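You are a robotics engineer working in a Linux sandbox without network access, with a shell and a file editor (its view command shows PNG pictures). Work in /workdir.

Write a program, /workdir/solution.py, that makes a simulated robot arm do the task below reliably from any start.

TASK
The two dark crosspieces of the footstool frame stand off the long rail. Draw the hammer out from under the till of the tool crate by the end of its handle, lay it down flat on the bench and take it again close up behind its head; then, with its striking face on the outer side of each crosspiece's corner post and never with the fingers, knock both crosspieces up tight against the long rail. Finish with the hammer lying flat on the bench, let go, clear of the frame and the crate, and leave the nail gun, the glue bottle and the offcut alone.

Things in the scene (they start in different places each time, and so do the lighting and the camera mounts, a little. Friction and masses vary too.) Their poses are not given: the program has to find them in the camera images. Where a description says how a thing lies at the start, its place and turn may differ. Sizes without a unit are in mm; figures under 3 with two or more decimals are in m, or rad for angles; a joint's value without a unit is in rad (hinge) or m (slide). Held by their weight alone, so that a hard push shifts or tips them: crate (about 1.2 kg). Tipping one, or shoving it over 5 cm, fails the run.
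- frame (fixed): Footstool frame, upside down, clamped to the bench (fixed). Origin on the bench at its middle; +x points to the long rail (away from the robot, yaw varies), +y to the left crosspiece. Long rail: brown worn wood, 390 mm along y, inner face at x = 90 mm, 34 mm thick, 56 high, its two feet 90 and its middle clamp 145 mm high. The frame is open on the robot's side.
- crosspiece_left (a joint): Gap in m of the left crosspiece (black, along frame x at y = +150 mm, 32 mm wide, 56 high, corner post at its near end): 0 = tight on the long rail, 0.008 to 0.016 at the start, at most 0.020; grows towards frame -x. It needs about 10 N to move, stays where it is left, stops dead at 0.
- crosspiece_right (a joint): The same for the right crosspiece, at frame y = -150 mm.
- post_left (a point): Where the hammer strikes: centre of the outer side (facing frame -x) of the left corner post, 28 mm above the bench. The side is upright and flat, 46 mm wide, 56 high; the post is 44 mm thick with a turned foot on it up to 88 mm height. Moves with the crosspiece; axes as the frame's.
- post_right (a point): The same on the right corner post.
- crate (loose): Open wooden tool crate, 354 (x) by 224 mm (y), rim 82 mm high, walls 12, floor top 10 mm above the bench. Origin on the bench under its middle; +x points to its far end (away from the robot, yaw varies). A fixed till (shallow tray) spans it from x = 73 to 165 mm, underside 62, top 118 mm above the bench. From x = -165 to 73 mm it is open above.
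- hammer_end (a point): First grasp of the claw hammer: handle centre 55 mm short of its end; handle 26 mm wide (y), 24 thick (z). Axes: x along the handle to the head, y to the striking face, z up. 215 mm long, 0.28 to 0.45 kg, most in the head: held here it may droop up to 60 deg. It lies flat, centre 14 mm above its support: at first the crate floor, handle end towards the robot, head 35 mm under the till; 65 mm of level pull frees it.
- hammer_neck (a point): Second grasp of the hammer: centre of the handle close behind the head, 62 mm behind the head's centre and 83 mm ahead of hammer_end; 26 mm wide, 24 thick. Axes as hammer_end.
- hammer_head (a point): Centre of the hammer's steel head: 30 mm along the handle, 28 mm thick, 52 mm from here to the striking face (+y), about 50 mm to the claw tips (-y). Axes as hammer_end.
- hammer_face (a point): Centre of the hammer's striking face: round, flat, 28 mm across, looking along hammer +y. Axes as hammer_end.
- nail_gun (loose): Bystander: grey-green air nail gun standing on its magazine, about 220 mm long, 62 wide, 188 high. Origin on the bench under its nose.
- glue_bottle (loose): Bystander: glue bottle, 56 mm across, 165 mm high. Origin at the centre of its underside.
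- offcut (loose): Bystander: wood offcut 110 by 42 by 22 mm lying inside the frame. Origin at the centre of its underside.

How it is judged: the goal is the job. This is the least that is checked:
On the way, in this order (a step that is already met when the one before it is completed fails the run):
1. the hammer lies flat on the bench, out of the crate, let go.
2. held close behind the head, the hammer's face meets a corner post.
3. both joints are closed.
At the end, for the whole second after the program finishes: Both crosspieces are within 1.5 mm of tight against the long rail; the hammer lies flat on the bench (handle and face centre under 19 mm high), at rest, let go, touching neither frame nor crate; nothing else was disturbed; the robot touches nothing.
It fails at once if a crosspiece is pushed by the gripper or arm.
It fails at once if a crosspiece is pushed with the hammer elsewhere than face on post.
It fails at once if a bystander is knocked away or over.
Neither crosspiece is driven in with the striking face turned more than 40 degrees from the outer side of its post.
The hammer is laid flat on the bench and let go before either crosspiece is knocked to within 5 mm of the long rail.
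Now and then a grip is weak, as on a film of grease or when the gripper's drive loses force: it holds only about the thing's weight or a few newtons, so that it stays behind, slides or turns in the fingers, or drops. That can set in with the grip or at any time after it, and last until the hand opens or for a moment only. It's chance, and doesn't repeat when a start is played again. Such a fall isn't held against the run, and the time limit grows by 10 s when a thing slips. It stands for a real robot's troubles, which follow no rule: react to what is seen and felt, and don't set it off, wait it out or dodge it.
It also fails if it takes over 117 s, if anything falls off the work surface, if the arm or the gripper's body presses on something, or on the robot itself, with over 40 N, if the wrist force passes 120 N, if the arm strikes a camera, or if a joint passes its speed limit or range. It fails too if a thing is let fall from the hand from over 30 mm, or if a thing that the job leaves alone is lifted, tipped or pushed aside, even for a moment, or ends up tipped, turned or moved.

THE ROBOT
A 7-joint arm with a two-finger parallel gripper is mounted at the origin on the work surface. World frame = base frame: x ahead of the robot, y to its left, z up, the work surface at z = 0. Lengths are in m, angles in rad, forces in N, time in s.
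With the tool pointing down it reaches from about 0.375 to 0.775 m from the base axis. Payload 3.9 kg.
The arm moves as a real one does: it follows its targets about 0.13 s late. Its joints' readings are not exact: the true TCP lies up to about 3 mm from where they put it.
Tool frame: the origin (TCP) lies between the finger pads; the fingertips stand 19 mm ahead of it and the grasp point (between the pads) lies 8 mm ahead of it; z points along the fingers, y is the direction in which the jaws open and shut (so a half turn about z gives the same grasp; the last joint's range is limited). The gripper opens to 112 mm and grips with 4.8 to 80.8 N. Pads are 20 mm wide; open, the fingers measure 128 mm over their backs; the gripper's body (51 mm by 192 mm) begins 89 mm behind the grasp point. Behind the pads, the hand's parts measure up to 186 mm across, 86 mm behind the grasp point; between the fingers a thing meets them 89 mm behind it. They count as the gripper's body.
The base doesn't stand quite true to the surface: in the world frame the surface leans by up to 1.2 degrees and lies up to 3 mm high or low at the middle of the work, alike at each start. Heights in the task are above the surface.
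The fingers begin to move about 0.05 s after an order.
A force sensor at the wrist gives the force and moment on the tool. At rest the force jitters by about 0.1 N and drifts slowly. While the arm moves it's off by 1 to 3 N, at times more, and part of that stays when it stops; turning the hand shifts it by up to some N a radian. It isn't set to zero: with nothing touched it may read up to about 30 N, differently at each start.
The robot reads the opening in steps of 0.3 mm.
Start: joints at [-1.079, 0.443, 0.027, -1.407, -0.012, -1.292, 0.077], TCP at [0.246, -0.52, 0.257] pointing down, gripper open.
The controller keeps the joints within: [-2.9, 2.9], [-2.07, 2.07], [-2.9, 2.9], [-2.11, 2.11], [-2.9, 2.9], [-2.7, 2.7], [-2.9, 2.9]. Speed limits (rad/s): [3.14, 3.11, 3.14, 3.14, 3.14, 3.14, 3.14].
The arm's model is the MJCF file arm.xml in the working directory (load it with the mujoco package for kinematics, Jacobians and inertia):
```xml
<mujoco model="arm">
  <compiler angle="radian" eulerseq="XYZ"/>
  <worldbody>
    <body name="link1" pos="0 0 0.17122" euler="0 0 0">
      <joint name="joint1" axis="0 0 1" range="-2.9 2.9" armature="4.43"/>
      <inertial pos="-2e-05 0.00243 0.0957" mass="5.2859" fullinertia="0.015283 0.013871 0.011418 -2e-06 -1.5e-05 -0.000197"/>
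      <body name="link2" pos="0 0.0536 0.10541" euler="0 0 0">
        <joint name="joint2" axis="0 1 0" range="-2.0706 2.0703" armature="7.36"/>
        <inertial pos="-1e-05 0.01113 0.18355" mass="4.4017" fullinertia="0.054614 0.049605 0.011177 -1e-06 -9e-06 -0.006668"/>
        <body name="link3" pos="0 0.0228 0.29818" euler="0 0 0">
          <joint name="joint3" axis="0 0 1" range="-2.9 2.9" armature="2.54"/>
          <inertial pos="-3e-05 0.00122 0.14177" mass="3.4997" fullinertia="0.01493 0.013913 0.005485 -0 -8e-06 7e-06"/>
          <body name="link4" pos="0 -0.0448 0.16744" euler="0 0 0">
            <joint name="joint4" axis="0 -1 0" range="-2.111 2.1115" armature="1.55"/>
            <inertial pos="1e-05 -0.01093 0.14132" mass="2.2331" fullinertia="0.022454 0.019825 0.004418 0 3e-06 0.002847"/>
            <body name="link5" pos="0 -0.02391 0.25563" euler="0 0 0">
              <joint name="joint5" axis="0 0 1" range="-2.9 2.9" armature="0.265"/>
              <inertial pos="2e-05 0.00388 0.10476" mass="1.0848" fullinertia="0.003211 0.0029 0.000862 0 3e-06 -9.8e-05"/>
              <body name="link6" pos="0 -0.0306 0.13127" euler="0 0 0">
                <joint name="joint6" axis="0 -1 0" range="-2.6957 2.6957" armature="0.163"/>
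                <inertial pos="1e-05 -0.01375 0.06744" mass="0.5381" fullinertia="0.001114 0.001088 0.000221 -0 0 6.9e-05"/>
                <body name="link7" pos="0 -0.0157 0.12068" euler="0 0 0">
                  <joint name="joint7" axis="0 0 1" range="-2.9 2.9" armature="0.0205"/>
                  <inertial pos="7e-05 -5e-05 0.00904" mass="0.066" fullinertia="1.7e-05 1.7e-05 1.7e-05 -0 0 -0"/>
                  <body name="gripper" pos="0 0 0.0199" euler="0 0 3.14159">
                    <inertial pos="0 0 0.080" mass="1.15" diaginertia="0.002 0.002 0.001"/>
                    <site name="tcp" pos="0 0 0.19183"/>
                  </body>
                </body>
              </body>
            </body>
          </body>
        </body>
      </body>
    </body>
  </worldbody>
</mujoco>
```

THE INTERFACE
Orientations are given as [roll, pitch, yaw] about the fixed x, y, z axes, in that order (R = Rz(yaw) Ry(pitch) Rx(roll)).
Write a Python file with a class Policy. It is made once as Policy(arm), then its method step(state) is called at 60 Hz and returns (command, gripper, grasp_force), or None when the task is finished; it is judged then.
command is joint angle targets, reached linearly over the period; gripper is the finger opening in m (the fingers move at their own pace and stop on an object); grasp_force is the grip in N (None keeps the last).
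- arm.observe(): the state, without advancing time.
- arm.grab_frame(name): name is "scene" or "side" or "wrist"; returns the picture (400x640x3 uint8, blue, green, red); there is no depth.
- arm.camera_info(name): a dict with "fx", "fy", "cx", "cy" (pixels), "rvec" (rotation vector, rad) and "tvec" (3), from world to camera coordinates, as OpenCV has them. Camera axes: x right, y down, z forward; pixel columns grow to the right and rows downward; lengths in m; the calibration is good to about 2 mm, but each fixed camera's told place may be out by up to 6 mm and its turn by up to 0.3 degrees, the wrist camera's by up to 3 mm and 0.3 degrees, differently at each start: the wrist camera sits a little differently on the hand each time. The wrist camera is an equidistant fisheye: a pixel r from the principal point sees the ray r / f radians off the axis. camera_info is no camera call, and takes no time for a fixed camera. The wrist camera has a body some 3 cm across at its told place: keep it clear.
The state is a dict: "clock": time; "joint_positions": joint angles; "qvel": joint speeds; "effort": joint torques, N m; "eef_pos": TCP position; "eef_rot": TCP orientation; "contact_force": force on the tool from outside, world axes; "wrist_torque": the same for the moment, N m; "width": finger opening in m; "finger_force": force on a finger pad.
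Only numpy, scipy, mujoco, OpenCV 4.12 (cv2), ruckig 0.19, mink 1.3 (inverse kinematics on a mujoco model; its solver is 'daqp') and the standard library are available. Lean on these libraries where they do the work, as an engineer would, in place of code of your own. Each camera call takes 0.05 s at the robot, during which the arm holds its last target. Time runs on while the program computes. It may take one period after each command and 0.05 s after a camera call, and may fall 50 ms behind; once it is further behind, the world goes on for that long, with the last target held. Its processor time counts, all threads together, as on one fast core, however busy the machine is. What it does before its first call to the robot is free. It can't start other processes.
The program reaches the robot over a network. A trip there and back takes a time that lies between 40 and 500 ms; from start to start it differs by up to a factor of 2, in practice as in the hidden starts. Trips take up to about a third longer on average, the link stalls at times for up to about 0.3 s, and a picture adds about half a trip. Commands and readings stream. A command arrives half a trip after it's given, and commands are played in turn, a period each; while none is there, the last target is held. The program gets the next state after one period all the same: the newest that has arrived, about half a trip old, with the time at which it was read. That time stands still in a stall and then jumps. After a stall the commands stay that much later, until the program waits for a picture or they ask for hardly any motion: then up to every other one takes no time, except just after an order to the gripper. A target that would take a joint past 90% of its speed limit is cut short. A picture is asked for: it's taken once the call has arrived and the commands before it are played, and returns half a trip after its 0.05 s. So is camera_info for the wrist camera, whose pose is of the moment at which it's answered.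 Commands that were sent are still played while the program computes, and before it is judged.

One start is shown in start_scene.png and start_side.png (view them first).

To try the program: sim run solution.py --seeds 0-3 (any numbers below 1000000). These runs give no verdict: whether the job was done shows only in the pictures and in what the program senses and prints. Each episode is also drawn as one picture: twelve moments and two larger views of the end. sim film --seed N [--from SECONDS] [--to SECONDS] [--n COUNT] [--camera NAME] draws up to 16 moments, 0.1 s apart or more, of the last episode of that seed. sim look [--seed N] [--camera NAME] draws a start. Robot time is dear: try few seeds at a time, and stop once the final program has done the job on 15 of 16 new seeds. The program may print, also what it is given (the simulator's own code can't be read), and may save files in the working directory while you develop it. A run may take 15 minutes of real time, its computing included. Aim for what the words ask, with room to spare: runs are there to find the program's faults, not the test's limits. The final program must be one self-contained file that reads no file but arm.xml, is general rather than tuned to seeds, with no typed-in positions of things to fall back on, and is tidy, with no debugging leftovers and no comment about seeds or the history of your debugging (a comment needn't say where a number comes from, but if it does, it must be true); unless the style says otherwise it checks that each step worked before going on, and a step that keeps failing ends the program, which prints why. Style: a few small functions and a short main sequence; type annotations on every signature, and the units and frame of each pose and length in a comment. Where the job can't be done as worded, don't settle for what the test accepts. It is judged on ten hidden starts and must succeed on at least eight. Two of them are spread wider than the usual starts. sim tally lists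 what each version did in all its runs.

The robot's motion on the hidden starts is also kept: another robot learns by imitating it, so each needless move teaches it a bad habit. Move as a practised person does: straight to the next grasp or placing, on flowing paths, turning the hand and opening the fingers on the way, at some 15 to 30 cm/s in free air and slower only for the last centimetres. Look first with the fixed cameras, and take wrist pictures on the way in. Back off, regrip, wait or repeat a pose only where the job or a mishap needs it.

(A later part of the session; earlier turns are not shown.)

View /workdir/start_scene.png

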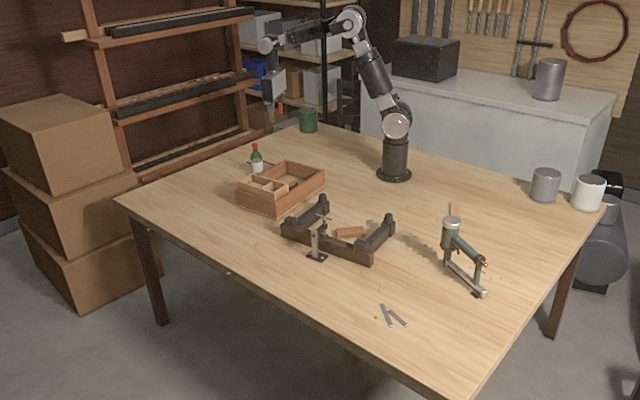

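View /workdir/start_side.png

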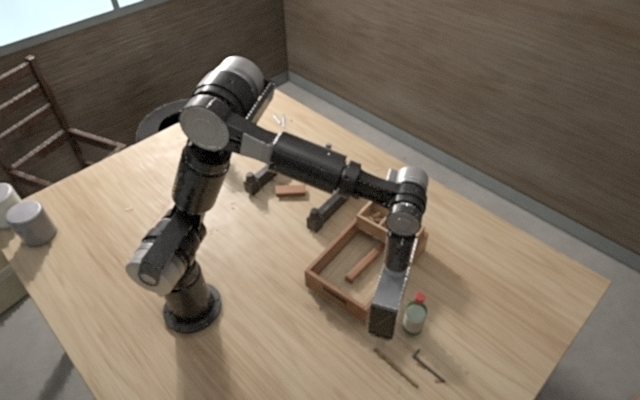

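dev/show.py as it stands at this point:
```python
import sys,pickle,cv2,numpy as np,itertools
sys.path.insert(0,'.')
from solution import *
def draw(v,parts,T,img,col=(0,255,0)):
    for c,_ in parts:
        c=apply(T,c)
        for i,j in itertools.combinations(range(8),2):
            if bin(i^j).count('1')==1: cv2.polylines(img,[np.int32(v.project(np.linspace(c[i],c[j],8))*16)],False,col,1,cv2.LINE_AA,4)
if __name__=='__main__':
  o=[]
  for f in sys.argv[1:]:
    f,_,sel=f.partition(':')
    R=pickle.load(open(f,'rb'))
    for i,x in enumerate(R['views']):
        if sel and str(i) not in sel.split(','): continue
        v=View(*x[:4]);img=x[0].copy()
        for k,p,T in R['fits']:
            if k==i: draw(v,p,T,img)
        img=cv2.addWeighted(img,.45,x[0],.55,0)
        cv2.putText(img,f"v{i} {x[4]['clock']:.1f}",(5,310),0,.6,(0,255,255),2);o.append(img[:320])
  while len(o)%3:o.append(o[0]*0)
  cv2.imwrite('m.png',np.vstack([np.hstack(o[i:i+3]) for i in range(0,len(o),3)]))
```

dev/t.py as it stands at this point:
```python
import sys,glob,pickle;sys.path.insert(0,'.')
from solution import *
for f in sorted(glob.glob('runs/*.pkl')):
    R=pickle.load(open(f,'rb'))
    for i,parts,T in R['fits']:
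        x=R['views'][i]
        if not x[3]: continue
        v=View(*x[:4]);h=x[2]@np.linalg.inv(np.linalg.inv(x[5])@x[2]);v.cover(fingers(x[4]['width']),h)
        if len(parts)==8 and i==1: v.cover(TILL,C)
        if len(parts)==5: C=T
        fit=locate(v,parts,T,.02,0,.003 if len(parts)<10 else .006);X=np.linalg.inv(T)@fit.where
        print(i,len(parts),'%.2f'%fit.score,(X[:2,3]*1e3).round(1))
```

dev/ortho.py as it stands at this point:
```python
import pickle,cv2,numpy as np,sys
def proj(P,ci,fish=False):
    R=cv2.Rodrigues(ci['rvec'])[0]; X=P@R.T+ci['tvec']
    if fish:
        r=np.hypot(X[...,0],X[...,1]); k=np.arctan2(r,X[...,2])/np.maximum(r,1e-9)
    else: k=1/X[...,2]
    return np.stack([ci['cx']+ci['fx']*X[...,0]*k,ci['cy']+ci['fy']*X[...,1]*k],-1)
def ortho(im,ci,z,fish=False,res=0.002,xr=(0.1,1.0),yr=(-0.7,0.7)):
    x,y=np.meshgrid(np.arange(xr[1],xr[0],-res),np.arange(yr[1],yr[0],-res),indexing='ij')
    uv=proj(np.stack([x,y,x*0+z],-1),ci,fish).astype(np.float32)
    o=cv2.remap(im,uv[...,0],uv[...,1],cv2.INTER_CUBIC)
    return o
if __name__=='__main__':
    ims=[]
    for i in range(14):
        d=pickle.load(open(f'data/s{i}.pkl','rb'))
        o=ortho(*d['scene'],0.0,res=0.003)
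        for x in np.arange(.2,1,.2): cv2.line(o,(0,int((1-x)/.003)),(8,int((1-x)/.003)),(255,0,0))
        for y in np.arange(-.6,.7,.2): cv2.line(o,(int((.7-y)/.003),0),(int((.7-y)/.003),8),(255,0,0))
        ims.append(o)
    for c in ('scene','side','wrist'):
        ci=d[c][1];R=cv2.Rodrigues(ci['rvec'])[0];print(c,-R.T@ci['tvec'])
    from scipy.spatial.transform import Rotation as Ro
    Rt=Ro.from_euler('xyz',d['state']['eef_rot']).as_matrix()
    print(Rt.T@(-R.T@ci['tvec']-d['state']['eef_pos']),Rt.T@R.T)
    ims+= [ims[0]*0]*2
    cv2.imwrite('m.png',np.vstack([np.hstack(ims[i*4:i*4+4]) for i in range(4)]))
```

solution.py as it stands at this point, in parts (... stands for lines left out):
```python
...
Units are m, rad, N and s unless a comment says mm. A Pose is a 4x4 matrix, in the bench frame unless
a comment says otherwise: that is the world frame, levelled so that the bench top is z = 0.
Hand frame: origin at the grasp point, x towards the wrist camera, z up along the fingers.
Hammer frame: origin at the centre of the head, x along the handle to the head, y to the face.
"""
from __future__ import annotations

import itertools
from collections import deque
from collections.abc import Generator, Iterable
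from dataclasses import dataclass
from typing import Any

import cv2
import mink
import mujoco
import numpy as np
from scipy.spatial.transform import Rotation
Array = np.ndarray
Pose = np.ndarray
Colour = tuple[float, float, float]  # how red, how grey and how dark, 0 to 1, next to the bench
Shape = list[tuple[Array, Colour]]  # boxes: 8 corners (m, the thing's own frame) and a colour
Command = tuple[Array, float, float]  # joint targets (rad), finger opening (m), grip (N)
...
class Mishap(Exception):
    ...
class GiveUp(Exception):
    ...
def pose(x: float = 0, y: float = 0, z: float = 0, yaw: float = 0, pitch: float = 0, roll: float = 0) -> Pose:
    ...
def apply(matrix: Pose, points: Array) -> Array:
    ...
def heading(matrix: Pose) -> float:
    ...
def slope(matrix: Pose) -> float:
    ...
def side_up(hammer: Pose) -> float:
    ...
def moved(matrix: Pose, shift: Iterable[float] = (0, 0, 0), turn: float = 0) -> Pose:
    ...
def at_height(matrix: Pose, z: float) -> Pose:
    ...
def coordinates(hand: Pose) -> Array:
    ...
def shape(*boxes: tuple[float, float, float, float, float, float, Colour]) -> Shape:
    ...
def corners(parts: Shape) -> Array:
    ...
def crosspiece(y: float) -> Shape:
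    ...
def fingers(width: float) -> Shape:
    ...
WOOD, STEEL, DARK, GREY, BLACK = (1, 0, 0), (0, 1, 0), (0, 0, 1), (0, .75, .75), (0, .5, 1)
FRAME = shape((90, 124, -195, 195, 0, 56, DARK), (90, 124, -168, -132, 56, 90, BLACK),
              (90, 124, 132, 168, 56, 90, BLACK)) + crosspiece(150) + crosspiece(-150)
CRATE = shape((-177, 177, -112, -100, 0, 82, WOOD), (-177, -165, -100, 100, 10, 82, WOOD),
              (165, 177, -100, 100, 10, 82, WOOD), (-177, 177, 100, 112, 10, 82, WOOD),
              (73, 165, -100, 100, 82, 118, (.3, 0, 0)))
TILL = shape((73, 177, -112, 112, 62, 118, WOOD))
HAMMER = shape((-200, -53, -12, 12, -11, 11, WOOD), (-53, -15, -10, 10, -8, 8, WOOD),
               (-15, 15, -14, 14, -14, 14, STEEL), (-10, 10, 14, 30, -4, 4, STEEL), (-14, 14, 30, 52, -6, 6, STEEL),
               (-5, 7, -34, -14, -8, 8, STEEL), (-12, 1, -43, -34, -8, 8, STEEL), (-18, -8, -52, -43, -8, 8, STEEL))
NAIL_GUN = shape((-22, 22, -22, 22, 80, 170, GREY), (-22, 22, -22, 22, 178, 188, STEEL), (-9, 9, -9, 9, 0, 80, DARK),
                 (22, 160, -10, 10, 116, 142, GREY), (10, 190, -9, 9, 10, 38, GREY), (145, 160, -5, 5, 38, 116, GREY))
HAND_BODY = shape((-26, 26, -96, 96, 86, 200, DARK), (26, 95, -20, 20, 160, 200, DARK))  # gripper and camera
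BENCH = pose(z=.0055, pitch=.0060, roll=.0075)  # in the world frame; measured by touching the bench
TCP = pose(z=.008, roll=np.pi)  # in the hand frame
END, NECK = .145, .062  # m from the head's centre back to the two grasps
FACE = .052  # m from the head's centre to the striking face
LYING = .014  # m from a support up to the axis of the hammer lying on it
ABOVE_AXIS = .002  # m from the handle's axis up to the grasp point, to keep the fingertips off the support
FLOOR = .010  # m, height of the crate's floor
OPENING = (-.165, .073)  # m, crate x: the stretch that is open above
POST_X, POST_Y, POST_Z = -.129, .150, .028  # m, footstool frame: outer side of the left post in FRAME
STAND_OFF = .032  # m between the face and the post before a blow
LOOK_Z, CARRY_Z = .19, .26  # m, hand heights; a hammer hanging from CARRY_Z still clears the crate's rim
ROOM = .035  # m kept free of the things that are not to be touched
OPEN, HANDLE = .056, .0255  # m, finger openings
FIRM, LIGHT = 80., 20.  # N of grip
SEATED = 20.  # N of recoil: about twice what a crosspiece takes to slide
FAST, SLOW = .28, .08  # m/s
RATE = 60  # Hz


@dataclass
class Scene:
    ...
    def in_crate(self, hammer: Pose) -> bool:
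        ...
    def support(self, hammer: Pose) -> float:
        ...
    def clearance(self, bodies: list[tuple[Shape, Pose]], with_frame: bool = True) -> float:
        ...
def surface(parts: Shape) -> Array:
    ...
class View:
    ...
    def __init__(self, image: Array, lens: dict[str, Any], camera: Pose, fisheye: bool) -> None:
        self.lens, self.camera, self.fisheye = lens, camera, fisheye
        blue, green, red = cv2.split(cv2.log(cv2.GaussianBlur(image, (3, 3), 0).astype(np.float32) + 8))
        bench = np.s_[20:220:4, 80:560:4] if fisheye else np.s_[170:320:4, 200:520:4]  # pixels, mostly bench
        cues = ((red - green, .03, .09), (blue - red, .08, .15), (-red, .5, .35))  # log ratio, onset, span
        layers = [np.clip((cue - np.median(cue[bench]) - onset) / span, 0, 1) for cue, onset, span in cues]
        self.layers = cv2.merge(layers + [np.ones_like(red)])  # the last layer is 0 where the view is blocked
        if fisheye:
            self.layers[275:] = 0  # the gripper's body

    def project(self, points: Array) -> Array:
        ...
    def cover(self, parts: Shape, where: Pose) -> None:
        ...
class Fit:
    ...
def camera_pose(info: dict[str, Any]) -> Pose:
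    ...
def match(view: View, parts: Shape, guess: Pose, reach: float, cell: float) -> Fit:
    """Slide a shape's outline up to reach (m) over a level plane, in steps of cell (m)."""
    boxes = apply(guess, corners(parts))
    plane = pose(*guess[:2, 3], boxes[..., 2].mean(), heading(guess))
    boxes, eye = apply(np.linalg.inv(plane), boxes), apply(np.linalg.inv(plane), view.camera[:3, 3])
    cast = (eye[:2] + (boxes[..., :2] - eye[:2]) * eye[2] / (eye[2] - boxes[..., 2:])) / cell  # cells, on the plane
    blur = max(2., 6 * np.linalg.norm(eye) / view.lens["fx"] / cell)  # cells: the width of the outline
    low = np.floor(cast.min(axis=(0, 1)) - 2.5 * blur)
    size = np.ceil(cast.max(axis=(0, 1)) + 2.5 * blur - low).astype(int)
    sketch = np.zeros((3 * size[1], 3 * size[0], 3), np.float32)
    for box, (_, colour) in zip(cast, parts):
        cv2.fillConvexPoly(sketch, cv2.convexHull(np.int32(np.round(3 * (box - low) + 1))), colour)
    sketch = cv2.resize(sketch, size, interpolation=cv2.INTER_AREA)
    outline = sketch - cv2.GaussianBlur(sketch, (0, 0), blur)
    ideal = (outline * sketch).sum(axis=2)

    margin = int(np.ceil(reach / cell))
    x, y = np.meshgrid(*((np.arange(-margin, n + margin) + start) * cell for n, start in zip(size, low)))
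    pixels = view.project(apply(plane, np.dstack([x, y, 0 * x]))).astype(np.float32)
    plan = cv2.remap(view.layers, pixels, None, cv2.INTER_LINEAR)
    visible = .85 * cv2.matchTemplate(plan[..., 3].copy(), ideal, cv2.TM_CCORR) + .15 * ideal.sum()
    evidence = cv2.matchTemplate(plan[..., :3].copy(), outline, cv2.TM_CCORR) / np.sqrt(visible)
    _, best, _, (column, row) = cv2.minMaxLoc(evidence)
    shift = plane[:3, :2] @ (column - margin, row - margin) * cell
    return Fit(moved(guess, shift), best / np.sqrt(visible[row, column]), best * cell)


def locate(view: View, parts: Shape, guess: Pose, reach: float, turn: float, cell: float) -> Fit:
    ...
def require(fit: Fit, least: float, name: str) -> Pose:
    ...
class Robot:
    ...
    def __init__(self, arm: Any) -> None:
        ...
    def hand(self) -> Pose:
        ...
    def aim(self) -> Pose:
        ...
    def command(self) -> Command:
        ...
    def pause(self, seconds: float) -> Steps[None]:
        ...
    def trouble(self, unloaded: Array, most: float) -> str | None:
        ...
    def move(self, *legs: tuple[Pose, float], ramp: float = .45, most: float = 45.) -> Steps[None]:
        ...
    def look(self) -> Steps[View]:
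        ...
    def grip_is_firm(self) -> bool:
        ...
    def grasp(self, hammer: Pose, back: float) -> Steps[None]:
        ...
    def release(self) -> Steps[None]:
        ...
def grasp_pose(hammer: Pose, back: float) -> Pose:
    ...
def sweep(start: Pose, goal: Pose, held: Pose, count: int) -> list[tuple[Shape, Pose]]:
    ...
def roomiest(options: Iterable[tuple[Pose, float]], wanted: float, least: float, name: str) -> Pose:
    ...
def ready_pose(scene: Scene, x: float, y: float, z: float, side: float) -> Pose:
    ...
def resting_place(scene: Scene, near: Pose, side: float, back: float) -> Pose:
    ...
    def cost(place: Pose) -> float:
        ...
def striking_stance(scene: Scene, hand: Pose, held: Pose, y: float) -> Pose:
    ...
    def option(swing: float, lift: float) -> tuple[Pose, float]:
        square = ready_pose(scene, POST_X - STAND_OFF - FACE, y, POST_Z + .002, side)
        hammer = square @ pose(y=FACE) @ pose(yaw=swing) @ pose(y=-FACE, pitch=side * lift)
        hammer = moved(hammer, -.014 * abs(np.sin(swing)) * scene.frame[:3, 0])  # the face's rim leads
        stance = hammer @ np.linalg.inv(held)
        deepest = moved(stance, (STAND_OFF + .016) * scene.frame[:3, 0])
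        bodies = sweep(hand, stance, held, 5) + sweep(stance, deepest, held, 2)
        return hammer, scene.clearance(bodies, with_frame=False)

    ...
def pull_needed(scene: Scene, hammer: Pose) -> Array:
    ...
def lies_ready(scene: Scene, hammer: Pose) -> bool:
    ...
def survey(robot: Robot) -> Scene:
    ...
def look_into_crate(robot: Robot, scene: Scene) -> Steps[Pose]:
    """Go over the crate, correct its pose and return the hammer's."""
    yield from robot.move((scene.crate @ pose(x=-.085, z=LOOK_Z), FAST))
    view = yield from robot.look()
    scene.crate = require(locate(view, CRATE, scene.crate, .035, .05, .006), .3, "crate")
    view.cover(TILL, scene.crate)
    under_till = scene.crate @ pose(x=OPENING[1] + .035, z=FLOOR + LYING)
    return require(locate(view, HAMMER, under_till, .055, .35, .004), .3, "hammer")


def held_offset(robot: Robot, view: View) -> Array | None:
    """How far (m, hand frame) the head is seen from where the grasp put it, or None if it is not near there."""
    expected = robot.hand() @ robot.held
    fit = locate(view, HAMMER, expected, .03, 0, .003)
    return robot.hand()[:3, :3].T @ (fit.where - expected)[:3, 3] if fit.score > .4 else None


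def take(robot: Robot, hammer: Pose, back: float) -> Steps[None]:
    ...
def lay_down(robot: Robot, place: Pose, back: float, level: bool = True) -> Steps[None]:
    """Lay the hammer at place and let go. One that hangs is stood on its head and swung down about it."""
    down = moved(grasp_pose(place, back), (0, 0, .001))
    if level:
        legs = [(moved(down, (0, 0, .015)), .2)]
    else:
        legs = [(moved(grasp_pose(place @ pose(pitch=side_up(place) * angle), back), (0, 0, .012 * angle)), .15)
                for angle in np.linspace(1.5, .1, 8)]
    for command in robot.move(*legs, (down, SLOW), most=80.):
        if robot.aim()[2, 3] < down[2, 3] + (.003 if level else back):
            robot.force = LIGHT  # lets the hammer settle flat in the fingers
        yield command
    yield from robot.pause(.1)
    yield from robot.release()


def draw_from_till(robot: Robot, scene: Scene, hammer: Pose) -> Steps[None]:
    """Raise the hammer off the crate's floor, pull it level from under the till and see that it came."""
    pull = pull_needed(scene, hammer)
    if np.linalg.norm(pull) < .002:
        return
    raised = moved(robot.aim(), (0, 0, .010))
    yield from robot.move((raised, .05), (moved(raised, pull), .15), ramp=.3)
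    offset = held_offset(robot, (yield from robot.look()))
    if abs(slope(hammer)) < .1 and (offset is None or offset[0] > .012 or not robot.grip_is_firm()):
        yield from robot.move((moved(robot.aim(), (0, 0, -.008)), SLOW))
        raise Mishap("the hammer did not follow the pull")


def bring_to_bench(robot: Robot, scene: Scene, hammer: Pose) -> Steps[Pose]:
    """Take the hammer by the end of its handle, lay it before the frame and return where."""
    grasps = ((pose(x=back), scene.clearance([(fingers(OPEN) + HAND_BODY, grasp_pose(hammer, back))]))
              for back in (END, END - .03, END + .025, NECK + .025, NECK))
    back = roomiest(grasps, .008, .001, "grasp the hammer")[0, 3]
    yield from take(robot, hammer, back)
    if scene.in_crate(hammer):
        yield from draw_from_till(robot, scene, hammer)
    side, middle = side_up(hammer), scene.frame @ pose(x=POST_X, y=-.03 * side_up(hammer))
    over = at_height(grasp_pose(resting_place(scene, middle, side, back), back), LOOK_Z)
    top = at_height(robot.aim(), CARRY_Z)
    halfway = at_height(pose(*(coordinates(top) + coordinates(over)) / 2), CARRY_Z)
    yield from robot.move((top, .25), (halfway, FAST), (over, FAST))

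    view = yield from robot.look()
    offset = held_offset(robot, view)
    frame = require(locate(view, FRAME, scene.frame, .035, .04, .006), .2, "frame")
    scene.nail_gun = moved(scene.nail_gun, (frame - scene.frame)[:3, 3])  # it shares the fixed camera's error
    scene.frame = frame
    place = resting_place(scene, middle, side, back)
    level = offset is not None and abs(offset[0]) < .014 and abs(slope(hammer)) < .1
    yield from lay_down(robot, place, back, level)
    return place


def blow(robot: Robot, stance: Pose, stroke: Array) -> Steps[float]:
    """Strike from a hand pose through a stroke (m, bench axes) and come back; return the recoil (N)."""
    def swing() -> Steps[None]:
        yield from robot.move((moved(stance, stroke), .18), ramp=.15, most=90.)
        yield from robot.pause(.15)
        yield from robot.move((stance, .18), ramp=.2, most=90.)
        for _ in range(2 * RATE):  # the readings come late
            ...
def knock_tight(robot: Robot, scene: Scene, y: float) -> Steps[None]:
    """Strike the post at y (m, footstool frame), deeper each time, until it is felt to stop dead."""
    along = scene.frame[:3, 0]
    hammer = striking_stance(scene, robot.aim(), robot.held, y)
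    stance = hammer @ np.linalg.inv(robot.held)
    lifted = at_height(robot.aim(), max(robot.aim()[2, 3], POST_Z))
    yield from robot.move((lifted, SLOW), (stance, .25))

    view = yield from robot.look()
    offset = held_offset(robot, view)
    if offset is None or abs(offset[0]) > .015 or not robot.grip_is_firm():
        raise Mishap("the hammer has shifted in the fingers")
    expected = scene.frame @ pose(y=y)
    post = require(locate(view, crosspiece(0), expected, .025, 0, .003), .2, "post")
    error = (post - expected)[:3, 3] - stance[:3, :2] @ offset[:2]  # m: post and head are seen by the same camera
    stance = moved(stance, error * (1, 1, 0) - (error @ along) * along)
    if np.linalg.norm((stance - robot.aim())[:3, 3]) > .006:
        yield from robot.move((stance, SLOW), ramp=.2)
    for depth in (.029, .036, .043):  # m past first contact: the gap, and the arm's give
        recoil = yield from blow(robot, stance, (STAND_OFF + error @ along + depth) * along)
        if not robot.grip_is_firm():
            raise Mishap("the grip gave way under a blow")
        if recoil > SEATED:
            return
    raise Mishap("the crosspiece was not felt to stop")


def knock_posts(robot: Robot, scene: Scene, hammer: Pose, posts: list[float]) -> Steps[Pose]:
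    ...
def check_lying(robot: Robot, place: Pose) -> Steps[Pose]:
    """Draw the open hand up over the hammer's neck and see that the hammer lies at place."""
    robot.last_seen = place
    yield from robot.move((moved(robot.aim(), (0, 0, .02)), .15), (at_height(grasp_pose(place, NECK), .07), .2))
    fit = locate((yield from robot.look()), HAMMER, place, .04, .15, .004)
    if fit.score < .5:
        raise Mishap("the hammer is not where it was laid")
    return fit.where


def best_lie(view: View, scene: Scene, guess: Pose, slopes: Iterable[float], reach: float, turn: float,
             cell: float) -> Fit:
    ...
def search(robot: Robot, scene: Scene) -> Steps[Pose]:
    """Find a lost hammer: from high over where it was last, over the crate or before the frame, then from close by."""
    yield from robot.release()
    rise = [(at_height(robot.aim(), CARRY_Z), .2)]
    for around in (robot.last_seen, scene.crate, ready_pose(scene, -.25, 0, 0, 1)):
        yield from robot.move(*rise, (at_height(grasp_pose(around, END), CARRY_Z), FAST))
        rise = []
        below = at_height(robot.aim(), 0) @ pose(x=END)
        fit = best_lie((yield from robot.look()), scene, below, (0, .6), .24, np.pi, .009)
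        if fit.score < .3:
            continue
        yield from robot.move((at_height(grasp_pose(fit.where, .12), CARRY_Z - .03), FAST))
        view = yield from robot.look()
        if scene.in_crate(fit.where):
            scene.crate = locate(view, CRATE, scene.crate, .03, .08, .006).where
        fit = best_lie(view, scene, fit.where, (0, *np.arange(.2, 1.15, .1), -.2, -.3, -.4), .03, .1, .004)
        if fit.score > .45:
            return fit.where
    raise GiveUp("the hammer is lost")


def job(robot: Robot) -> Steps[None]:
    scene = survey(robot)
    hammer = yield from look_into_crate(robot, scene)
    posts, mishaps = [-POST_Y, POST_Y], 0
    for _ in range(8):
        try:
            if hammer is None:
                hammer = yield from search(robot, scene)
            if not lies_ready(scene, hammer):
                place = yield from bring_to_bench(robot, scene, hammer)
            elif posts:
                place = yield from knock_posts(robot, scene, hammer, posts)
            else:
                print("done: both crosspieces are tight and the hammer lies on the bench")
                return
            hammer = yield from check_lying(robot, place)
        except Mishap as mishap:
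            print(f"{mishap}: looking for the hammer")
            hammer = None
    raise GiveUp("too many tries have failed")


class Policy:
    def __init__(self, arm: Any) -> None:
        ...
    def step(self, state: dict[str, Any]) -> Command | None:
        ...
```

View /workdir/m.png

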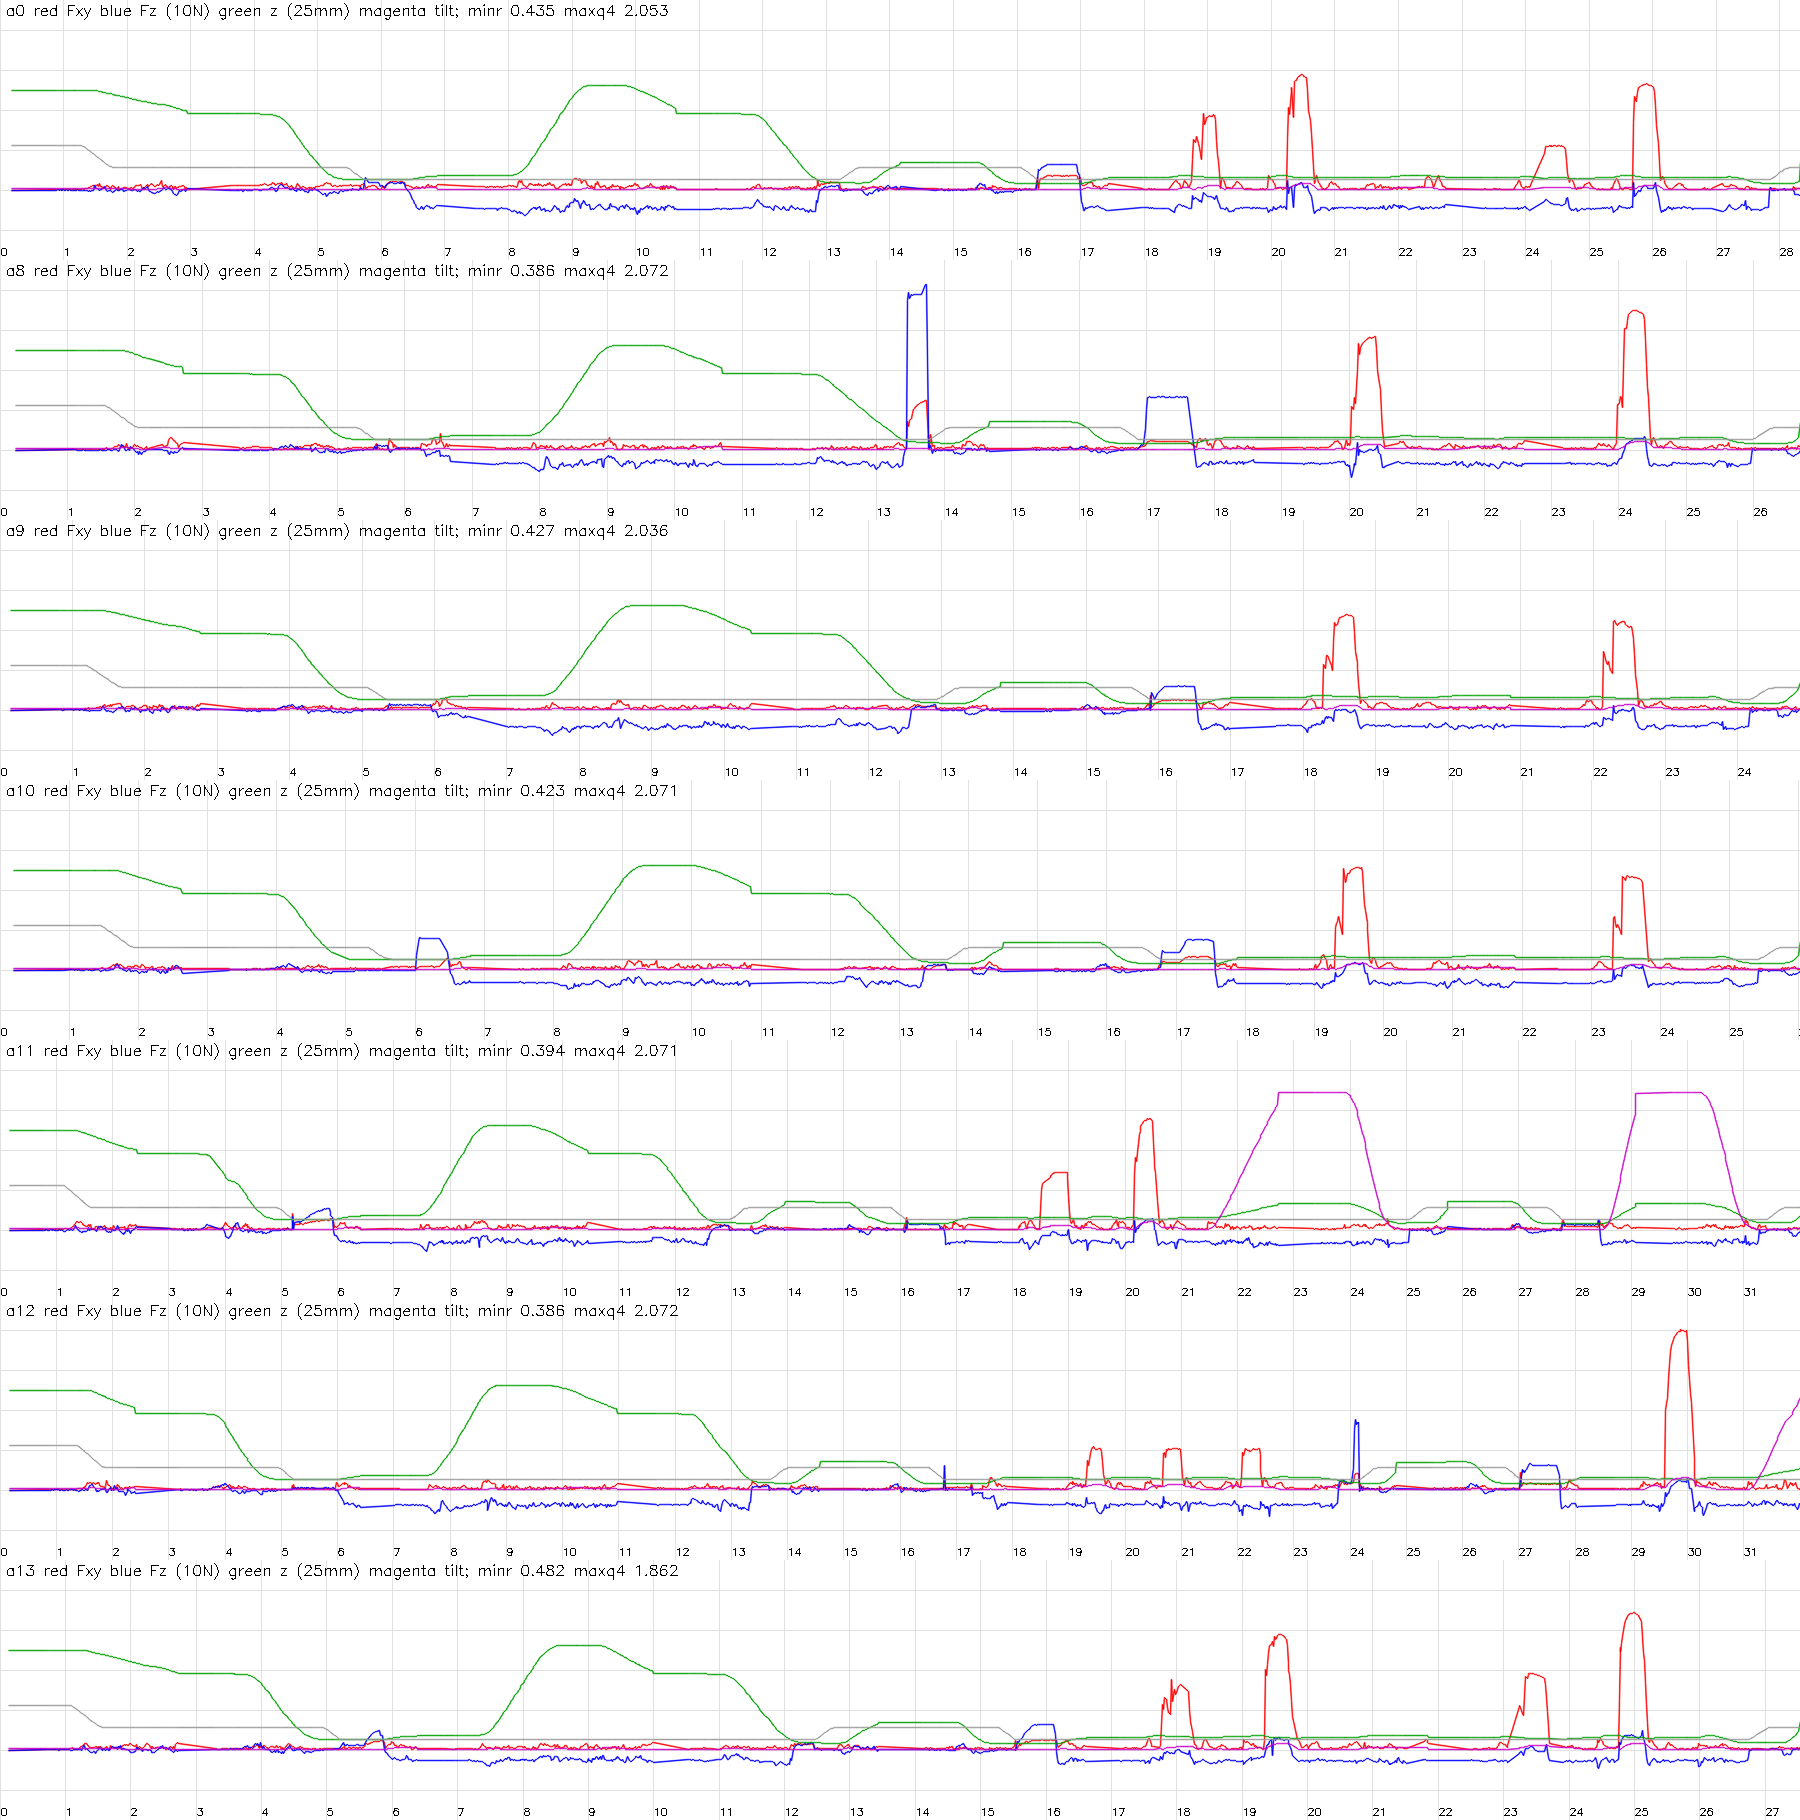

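```bash
cd /workdir; python - <<'E'
import pickle,numpy as np
np.set_printoptions(precision=1,suppress=True,linewidth=200)
R=pickle.load(open('runs/a8.pkl','rb'));L=R['log'];f0=L[0][0]['contact_force']
for x in L[::3]:
    s=x[0]
    if 12.8<s['clock']<14 or 5.4<s['clock']<6.6: print(round(s['clock'],2),x[1][:3]*1e3,x[2][:3,3]*1e3,s['contact_force']-f0,round(s['finger_force']),s['width'],s['joint_positions'].round(2)[2:4]*10)
E
python dev/show.py runs/a8.pkl:1,2,3
```

View /workdir/m.png

```text
5.41 [ 491.1 -368.9   26. ] [ 491.7 -368.9   26.5] [ 0.5 -0.   0.1] 0 0.044573999999999996 [  0.  -15.1]
5.46 [ 491.1 -368.9   26. ] [ 491.6 -368.9   26.4] [0.6 0.1 0.2] 0 0.038437 [  0.  -15.1]
5.54 [ 491.1 -368.9   26. ] [ 491.5 -368.8   26.3] [0.3 0.1 0.1] 0 0.028100999999999998 [  0.  -15.1]
5.6 [ 491.1 -368.9   26. ] [ 491.5 -368.9   26.3] [ 0.3 -0.3  1.3] 79 0.025516999999999998 [  0.  -15.1]
5.65 [ 491.1 -368.9   26.1] [ 491.5 -368.8   26.3] [0.1 0.1 1. ] 79 0.025516999999999998 [  0.  -15.1]
5.7 [ 491.1 -368.9   26.6] [ 491.5 -368.8   26.3] [-0.  -0.1  1. ] 79 0.025516999999999998 [  0.  -15.1]
5.75 [ 491.1 -368.9   27.7] [ 491.5 -368.8   26.3] [ 0.1 -0.1  1. ] 79 0.025516999999999998 [  0.  -15.1]
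5.8 [ 491.1 -368.9   29.6] [ 491.4 -368.9   26.3] [-0.3 -1.8 -0.2] 20 0.02584 [  0.  -15.1]
5.84 [ 491.  -368.9   31.7] [ 491.5 -368.7   26.3] [1.1 0.6 0. ] 12 0.02584 [  0.  -15.1]
5.89 [ 490.  -368.6   33.7] [ 491.4 -368.8   26.3] [ 0.1 -0.5  0.5] 11 0.02584 [  0.  -15.1]
5.95 [ 487.2 -367.9   35.1] [ 491.4 -368.8   26.3] [ 0.4 -0.5  0.3] 11 0.02584 [  0.  -15.1]
6.0 [ 482.3 -366.5   35.8] [ 491.4 -368.8   26.3] [ 0.4 -0.4  0.3] 11 0.02584 [  0.  -15.1]
6.05 [ 475.8 -364.8   36. ] [ 491.4 -368.8   26.3] [ 0.4 -0.5  0.3] 11 0.02584 [  0.  -15.1]
6.1 [ 468.8 -362.9   36. ] [ 491.4 -368.8   26.3] [ 0.3 -0.4  0.3] 11 0.02584 [  0.  -15.1]
6.15 [ 461.8 -361.1   36. ] [ 491.4 -368.8   26.3] [ 0.4 -0.3  0.3] 11 0.02584 [  0.  -15.1]
6.2 [ 454.8 -359.2   36. ] [ 491.4 -368.8   26.3] [ 0.4 -0.3  0.4] 11 0.02584 [  0.  -15.1]
6.23 [ 447.8 -357.3   36. ] [ 491.4 -368.8   26.3] [ 0.4 -0.3  0.3] 11 0.02584 [  0.  -15.1]
6.28 [ 440.9 -355.4   36. ] [ 491.  -368.5   26.3] [ 1.3 -0.7  0.1] 11 0.02584 [  0.  -15.1]
6.33 [ 434.8 -353.8   36. ] [ 490.1 -367.9   26.6] [ 0.7  0.5 -1.4] 11 0.02584 [  0.  -15.1]
6.38 [ 430.6 -352.7   36. ] [ 489.4 -367.5   28. ] [ 1.3 -0.4 -1.2] 11 0.02584 [  0.  -15.1]
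6.45 [ 428.5 -352.1   36. ] [ 486.3 -365.5   30.6] [ 2.6 -0.9 -0.5] 11 0.02584 [  0.  -15.2]
6.5 [ 427.9 -351.9   36. ] [ 481.3 -363.2   32. ] [ 1.8 -0.6 -0.2] 11 0.02584 [  0.  -15.4]
6.55 [ 427.9 -351.9   36. ] [ 475.8 -361.5   33. ] [ 2.2 -0.1 -1.3] 80 0.025516999999999998 [  0.  -15.6]
12.82 [348.  303.6  29.3] [365.7 246.3  95.6] [ 0.   0.4 -3.1] 80 0.025516999999999998 [  0.  -19.9]
12.88 [347.7 305.   25.1] [363.9 252.9  88.6] [ 0.3 -0.  -3.5] 80 0.025516999999999998 [  0.  -19.9]
12.94 [347.5 305.5  21.9] [361.6 261.8  79.1] [ 0.4  0.6 -3.7] 80 0.025516999999999998 [  0.  -19.9]
12.99 [347.5 305.6  19.6] [359.6 267.9  72.4] [-0.2  1.2 -4.9] 80 0.025516999999999998 [  0.  -19.9]
13.03 [347.5 305.6  18.1] [357.9 272.   67.6] [ 0.   0.1 -4.2] 80 0.025516999999999998 [  0.1 -19.9]
13.08 [347.5 305.6  17.3] [356.  277.1  61.8] [ 0.1  0.1 -2.9] 80 0.025516999999999998 [  0.1 -19.9]
13.12 [347.5 305.6  17.1] [354.6 280.8  57.6] [ 0.7  0.6 -3.1] 80 0.025516999999999998 [  0.1 -19.9]
13.17 [347.5 305.6  17. ] [352.2 286.2  50.8] [ 0.3  0.9 -3.6] 80 0.025516999999999998 [  0.1 -19.9]
13.22 [347.5 305.6  17. ] [349.2 291.8  42.8] [-0.6  0.5 -4.3] 80 0.025516999999999998 [  0.1 -19.9]
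13.28 [347.5 305.6  17. ] [347.5 296.1  36.4] [-0.6  1.1 -3.9] 80 0.025516999999999998 [  0.1 -19.9]
13.33 [347.5 305.6  17. ] [346.6 300.4  30.2] [-0.1  1.7 -4.3] 80 0.025516999999999998 [  0.1 -19.9]
13.38 [347.5 305.6  17. ] [346.3 302.8  25.9] [-0.8  1.3 -3.9] 80 0.025516999999999998 [  0.1 -19.9]
13.43 [347.5 305.6  17. ] [346.2 303.8  22.6] [-0.2 -0.3  0.5] 20 0.02584 [  0.1 -19.9]
13.48 [347.5 305.6  17. ] [346.2 304.1  21.1] [-5.6 -5.  37.8] 20 0.02584 [  0.1 -19.9]
13.54 [347.5 305.6  17.1] [346.2 304.3  20.3] [-8.4 -5.4 38.8] 20 0.02584 [  0.1 -19.9]
13.57 [347.5 305.6  17.6] [346.2 304.4  20. ] [-9.6 -5.  39. ] 20 0.02584 [  0.1 -19.9]
13.6 [347.5 305.6  19. ] [346.2 304.4  19.9] [-10.1  -5.1  38.8] 20 0.02584 [  0.1 -19.9]
13.65 [347.5 305.5  21.6] [346.2 304.5  19.6] [-10.7  -5.1  38.8] 20 0.02584 [  0.1 -19.9]
13.74 [347.5 304.8  25.4] [346.2 304.5  19.6] [-11.   -5.7  41.3] 20 0.02584 [  0.1 -19.9]
13.78 [347.6 302.9  30. ] [347.4 305.8  19.1] [-0.5  0.2  0.5] 0 0.027455 [  0.1 -19.9]
13.83 [347.7 299.2  35. ] [348.6 307.   18.4] [0.8 0.7 0.1] 0 0.031977 [  0.1 -19.9]
13.88 [347.8 293.6  39.8] [348.5 306.9  17.9] [-0.1  0.1 -0.3] 0 0.036499 [  0.1 -19.9]
13.93 [348.  286.3  44.1] [348.4 306.7  17.5] [-0.   0.5 -0.1] 0 0.042312999999999996 [  0.1 -19.9]
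13.95 [348.3 277.8  48. ] [348.3 306.7  17.4] [-0.2  0.6 -0.2] 0 0.045543 [  0.1 -19.9]
```

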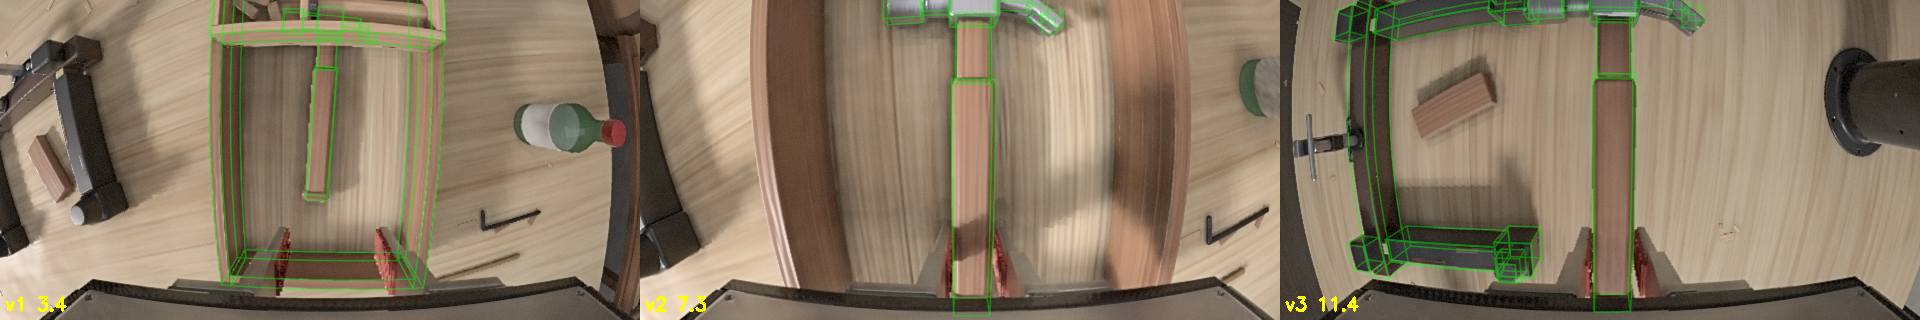

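```bash
cd /workdir; python - <<'E'
s=open('solution.py').read()
def rep(a,b):
    global s
    assert s.count(a)==1,a
    s=s.replace(a,b)
def between(a,b,new):
    global s
    i=s.index(a);j=s.index(b,i);s=s[:i]+new+s[j:]
rep("(red - green, .03, .09), (blue - red, .08, .15), (-red, .5, .35)","(red - green, .025, .065), (blue - red, .06, .13), (-red, .45, .35)")
rep("max(2., 6 * np","max(2., 8 * np")
rep("FIRM, LIGHT = 80., 20.","FIRM, LIGHT = 80., 12.")
rep("import itertools\n","import copy\nimport itertools\n")
rep("""    scene.crate = require(locate(view, CRATE, scene.crate, .035, .05, .006), .3, "crate")
""","""    crate = require(locate(view, CRATE, scene.crate, .04, .05, .006), .2, "crate")
    error = (crate - scene.crate)[:3, 3]  # m: the fixed camera's, much the same for all three things
    scene.crate, scene.frame, scene.nail_gun = crate, moved(scene.frame, error), moved(scene.nail_gun, error)
""")
rep('.055, .35, .004), .3, "hammer")','.055, .35, .004), .25, "hammer")')
between("def held_offset","def take",'''def slid(robot: Robot, view: View) -> float:
    """How far (m, along hand x) the head is seen from where the grasp put it; infinite if it is not near there."""
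    from_hand = copy.copy(view)
    from_hand.camera = robot.mount
    fit = locate(from_hand, HAMMER, robot.held, .03, 0, .003)
    return float((fit.where - robot.held)[0, 3]) if fit.score > .35 else np.inf


''')
rep("""    offset = held_offset(robot, (yield from robot.look()))
    if abs(slope(hammer)) < .1 and (offset is None or offset[0] > .012 or not robot.grip_is_firm()):
""","""    view = yield from robot.look()
    if not robot.grip_is_firm() or (abs(slope(hammer)) < .1 and slid(robot, view) > .012):
""")
between("    side, middle = side_up(hammer)","def blow",'''    place = resting_place(scene, scene.frame @ pose(x=POST_X, y=-.03 * side_up(hammer)), side_up(hammer), back)
    top, over = at_height(robot.aim(), CARRY_Z), at_height(grasp_pose(place, back), LOOK_Z)
    past_crate = at_height(pose(*(.3 * coordinates(top) + .7 * coordinates(over))), CARRY_Z)
    yield from robot.move((top, .25), (past_crate, FAST), (over, FAST))

    view = yield from robot.look()
    level = abs(slope(hammer)) < .1 and abs(slid(robot, view)) < .015
    view.cover(HAMMER, robot.hand() @ robot.held)
    frame = require(locate(view, FRAME, scene.frame, .035, .04, .006), .2, "frame")
    correction = frame @ np.linalg.inv(scene.frame)
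    scene.frame, scene.nail_gun, place = frame, correction @ scene.nail_gun, correction @ place
    yield from lay_down(robot, place, back, level)
    return place


''')
between("    view = yield from robot.look()\n    offset = held_offset(robot, view)\n    if offset is None","        if not robot.grip_is_firm():\n            raise Mishap(\"the grip gave",'''    view = yield from robot.look()
    slip = slid(robot, view)
    if abs(slip) > .015 or not robot.grip_is_firm():
        raise Mishap("the hammer has shifted in the fingers")
    expected = scene.frame @ pose(y=y)
    post = require(locate(view, crosspiece(0), expected, .025, 0, .003), .12, "post")
    miss = ((post - expected)[:3, 3] - slip * stance[:3, 0]) @ across  # m from the face to the post's middle
    if abs(miss) > .007:
        stance = moved(stance, miss * across)
        yield from robot.move((stance, SLOW), ramp=.25)
    for give in (.017, .025, .033):  # m aimed past the tight position, to be taken up by the arm
        recoil = yield from blow(robot, stance, (STAND_OFF + GAP + give) * along)
''')
rep("""    along = scene.frame[:3, 0]
    hammer = striking""","""    along, across = scene.frame[:3, :2].T
    hammer = striking""")
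rep("STAND_OFF = .032","GAP = .012  # m that the crosspieces in FRAME stand off the rail\nSTAND_OFF = .032")
rep("(STAND_OFF + .016)","(STAND_OFF + GAP + .005)")
rep("    if fit.score < .5:\n        raise Mishap(\"the hammer is not","    if fit.score < .45:\n        raise Mishap(\"the hammer is not")
rep("""    yield from robot.release()
    rise = [(at_height(robot.aim(), CARRY_Z), .2)]
""","""    yield from robot.release()
    if robot.last_seen[2, 3] < .05:  # too low to have tumbled
        over = at_height(grasp_pose(robot.last_seen, END + .02), LOOK_Z)
        yield from robot.move((at_height(robot.aim(), .13), .2), (over, FAST))
        fit = best_lie((yield from robot.look()), scene, robot.last_seen, (0,), .07, .3, .004)
        if fit.score > .55:
            return fit.where
    rise = [(at_height(robot.aim(), CARRY_Z), .2)]
""")
rep("posts, mishaps = [-POST_Y, POST_Y], 0","posts, laid = [-POST_Y, POST_Y], False")
rep("""            if not lies_ready(scene, hammer):
                place = yield from bring_to_bench(robot, scene, hammer)
""","""            if not (laid and lies_ready(scene, hammer)):
                place = yield from bring_to_bench(robot, scene, hammer)
                laid = True
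""")
open('solution.py','w').write(s)
E
cat > dev/t.py <<'E'
import sys,glob,pickle;sys.path.insert(0,'.')
from solution import *
import solution
class A:
    def camera_info(s,n): return d['scene'][1]
    def grab_frame(s,n): return d['scene'][0]
class Rb: arm=A()
rq=solution.require
def require(f,l,n): print(n,'%.2f (%.3f %.3f %.2f)'%(f.score,*f.where[:2,3],heading(f.where)),end=' | ');return f.where
solution.require=require
for i in range(14):
    d=pickle.load(open(f'data/s{i}.pkl','rb'));survey(Rb);print()
mount=None
for f in sorted(glob.glob('runs/a*.pkl')):
    R=pickle.load(open(f,'rb'));print(f[5:-4],end=': ')
    for i,parts,T in R['fits']:
        x=R['views'][i]
        if not x[3] or i>8: continue
        st=x[4];h=np.linalg.inv(BENCH)@pose(*st['eef_pos'],*st['eef_rot'][::-1])@np.linalg.inv(TCP)
        v=View(*x[:4]);v.cover(fingers(st['width']),h)
        if len(parts)==8 and i==1: v.cover(TILL,C)
        if len(parts)==5: C=T
        if len(parts)==8 and st['width']<.03:
            v.camera=np.linalg.inv(h)@v.camera;T=pose(END if i<4 else NECK,0,-.002);n='held'
        else: n={5:'crate',8:'ham',15:'frame',6:'post'}[len(parts)]
        fit=locate(v,parts,T,.025,0,.003 if len(parts) in(6,8) else .006);X=np.linalg.inv(T)@fit.where
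        print(n,'%.2f(%.0f,%.0f)'%(fit.score,*X[:2,3]*1e3),end=' ')
    print()
E
python dev/t.py
```

```text
crate 0.62 (0.472 -0.268 -0.09) | frame 0.60 (0.620 0.165 0.32) | nail gun 0.61 (0.543 0.495 0.94) | 
crate 0.68 (0.587 -0.176 0.34) | frame 0.50 (0.624 0.206 0.19) | nail gun 0.41 (0.571 0.534 0.92) | 
crate 0.73 (0.511 -0.235 0.04) | frame 0.69 (0.622 0.172 0.21) | nail gun 0.53 (0.564 0.541 1.28) | 
crate 0.71 (0.512 -0.176 0.04) | frame 0.69 (0.677 0.201 0.09) | nail gun 0.64 (0.615 0.533 0.83) | 
crate 0.75 (0.485 -0.352 -0.13) | frame 0.62 (0.661 0.170 0.11) | nail gun 0.62 (0.562 0.563 0.75) | 
crate 0.68 (0.569 -0.203 0.11) | frame 0.51 (0.679 0.185 -0.06) | nail gun 0.36 (0.606 0.573 1.31) | 
crate 0.72 (0.483 -0.228 0.02) | frame 0.62 (0.681 0.238 0.13) | nail gun 0.48 (0.589 0.524 1.43) | 
crate 0.66 (0.579 -0.332 0.00) | frame 0.57 (0.639 0.041 0.00) | nail gun 0.45 (0.531 0.465 1.09) | 
crate 0.72 (0.562 -0.237 0.13) | frame 0.67 (0.636 0.215 0.15) | nail gun 0.44 (0.575 0.547 1.59) | 
crate 0.68 (0.530 -0.389 -0.26) | frame 0.53 (0.619 0.100 0.04) | nail gun 0.36 (0.561 0.501 1.31) | 
crate 0.65 (0.504 -0.344 0.06) | frame 0.44 (0.655 0.052 -0.21) | nail gun 0.34 (0.557 0.519 1.43) | 
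crate 0.66 (0.520 -0.292 -0.02) | frame 0.65 (0.604 0.216 0.09) | nail gun 0.49 (0.556 0.445 1.13) | 
crate 0.73 (0.561 -0.220 -0.06) | frame 0.71 (0.718 0.136 -0.07) | nail gun 0.55 (0.581 0.502 1.16) | 
crate 0.68 (0.503 -0.380 -0.21) | frame 0.56 (0.593 0.240 -0.02) | nail gun 0.53 (0.491 0.502 1.26) | 
a0: crate 0.75(0,0) ham 0.69(-1,-0) held 0.62(5,1) held 0.68(5,1) frame 0.72(0,0) ham 0.73(-0,0) held 0.63(-2,0) post 0.74(0,0) held 0.60(-2,0) post 0.68(-0,-1) ham 0.73(0,0) 
a1: crate 0.74(2,0) ham 0.77(-1,-0) held 0.68(3,1) held 0.66(3,2) frame 0.57(0,0) ham 0.71(0,0) held 0.59(0,0) post 0.51(0,0) held 0.57(1,2) post 0.53(-2,0) ham 0.60(1,1) 
a10: crate 0.67(0,0) ham 0.60(0,0) held 0.60(1,1) held 0.73(5,1) frame 0.63(-1,0) ham 0.71(0,0) held 0.62(-1,1) post 0.70(0,0) held 0.60(-1,2) post 0.68(0,-1) ham 0.74(0,0) 
a11: crate 0.73(0,0) ham 0.67(0,0) held 0.62(5,1) held 0.64(6,1) frame 0.65(0,-1) ham 0.71(0,-0) held 0.61(0,0) post 0.62(0,-1) held 0.55(0,0) ham 0.64(0,1) held 0.55(0,0) 
a12: crate 0.78(0,0) ham 0.69(0,0) held 0.69(6,0) held 0.73(4,0) frame 0.54(-1,0) ham 0.64(0,-1) held 0.60(-1,0) post 0.48(16,-1) ham 0.63(0,0) held 0.62(0,0) post 0.50(0,0) held 0.62(0,0) 
a13: crate 0.55(1,0) ham 0.71(0,0) held 0.54(3,0) held 0.68(4,0) frame 0.69(0,0) ham 0.67(0,0) held 0.60(-1,0) post 0.52(1,-0) held 0.52(-1,-1) post 0.51(0,-1) ham 0.66(0,0) 
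a8: crate 0.68(0,-2) ham 0.73(-2,0) held 0.59(7,2) held 0.70(9,1) frame 0.64(0,0) ham 0.75(-1,0) held 0.67(0,1) post 0.75(0,0) held 0.68(0,0) post 0.74(1,0) ham 0.75(0,0) 
a9: crate 0.68(-0,0) ham 0.76(-0,-1) held 0.60(0,-0) held 0.66(2,-1) frame 0.57(0,0) ham 0.68(-0,0) held 0.60(-2,0) post 0.46(0,0) held 0.56(-1,0) post 0.36(0,0) ham 0.65(-0,0)
```

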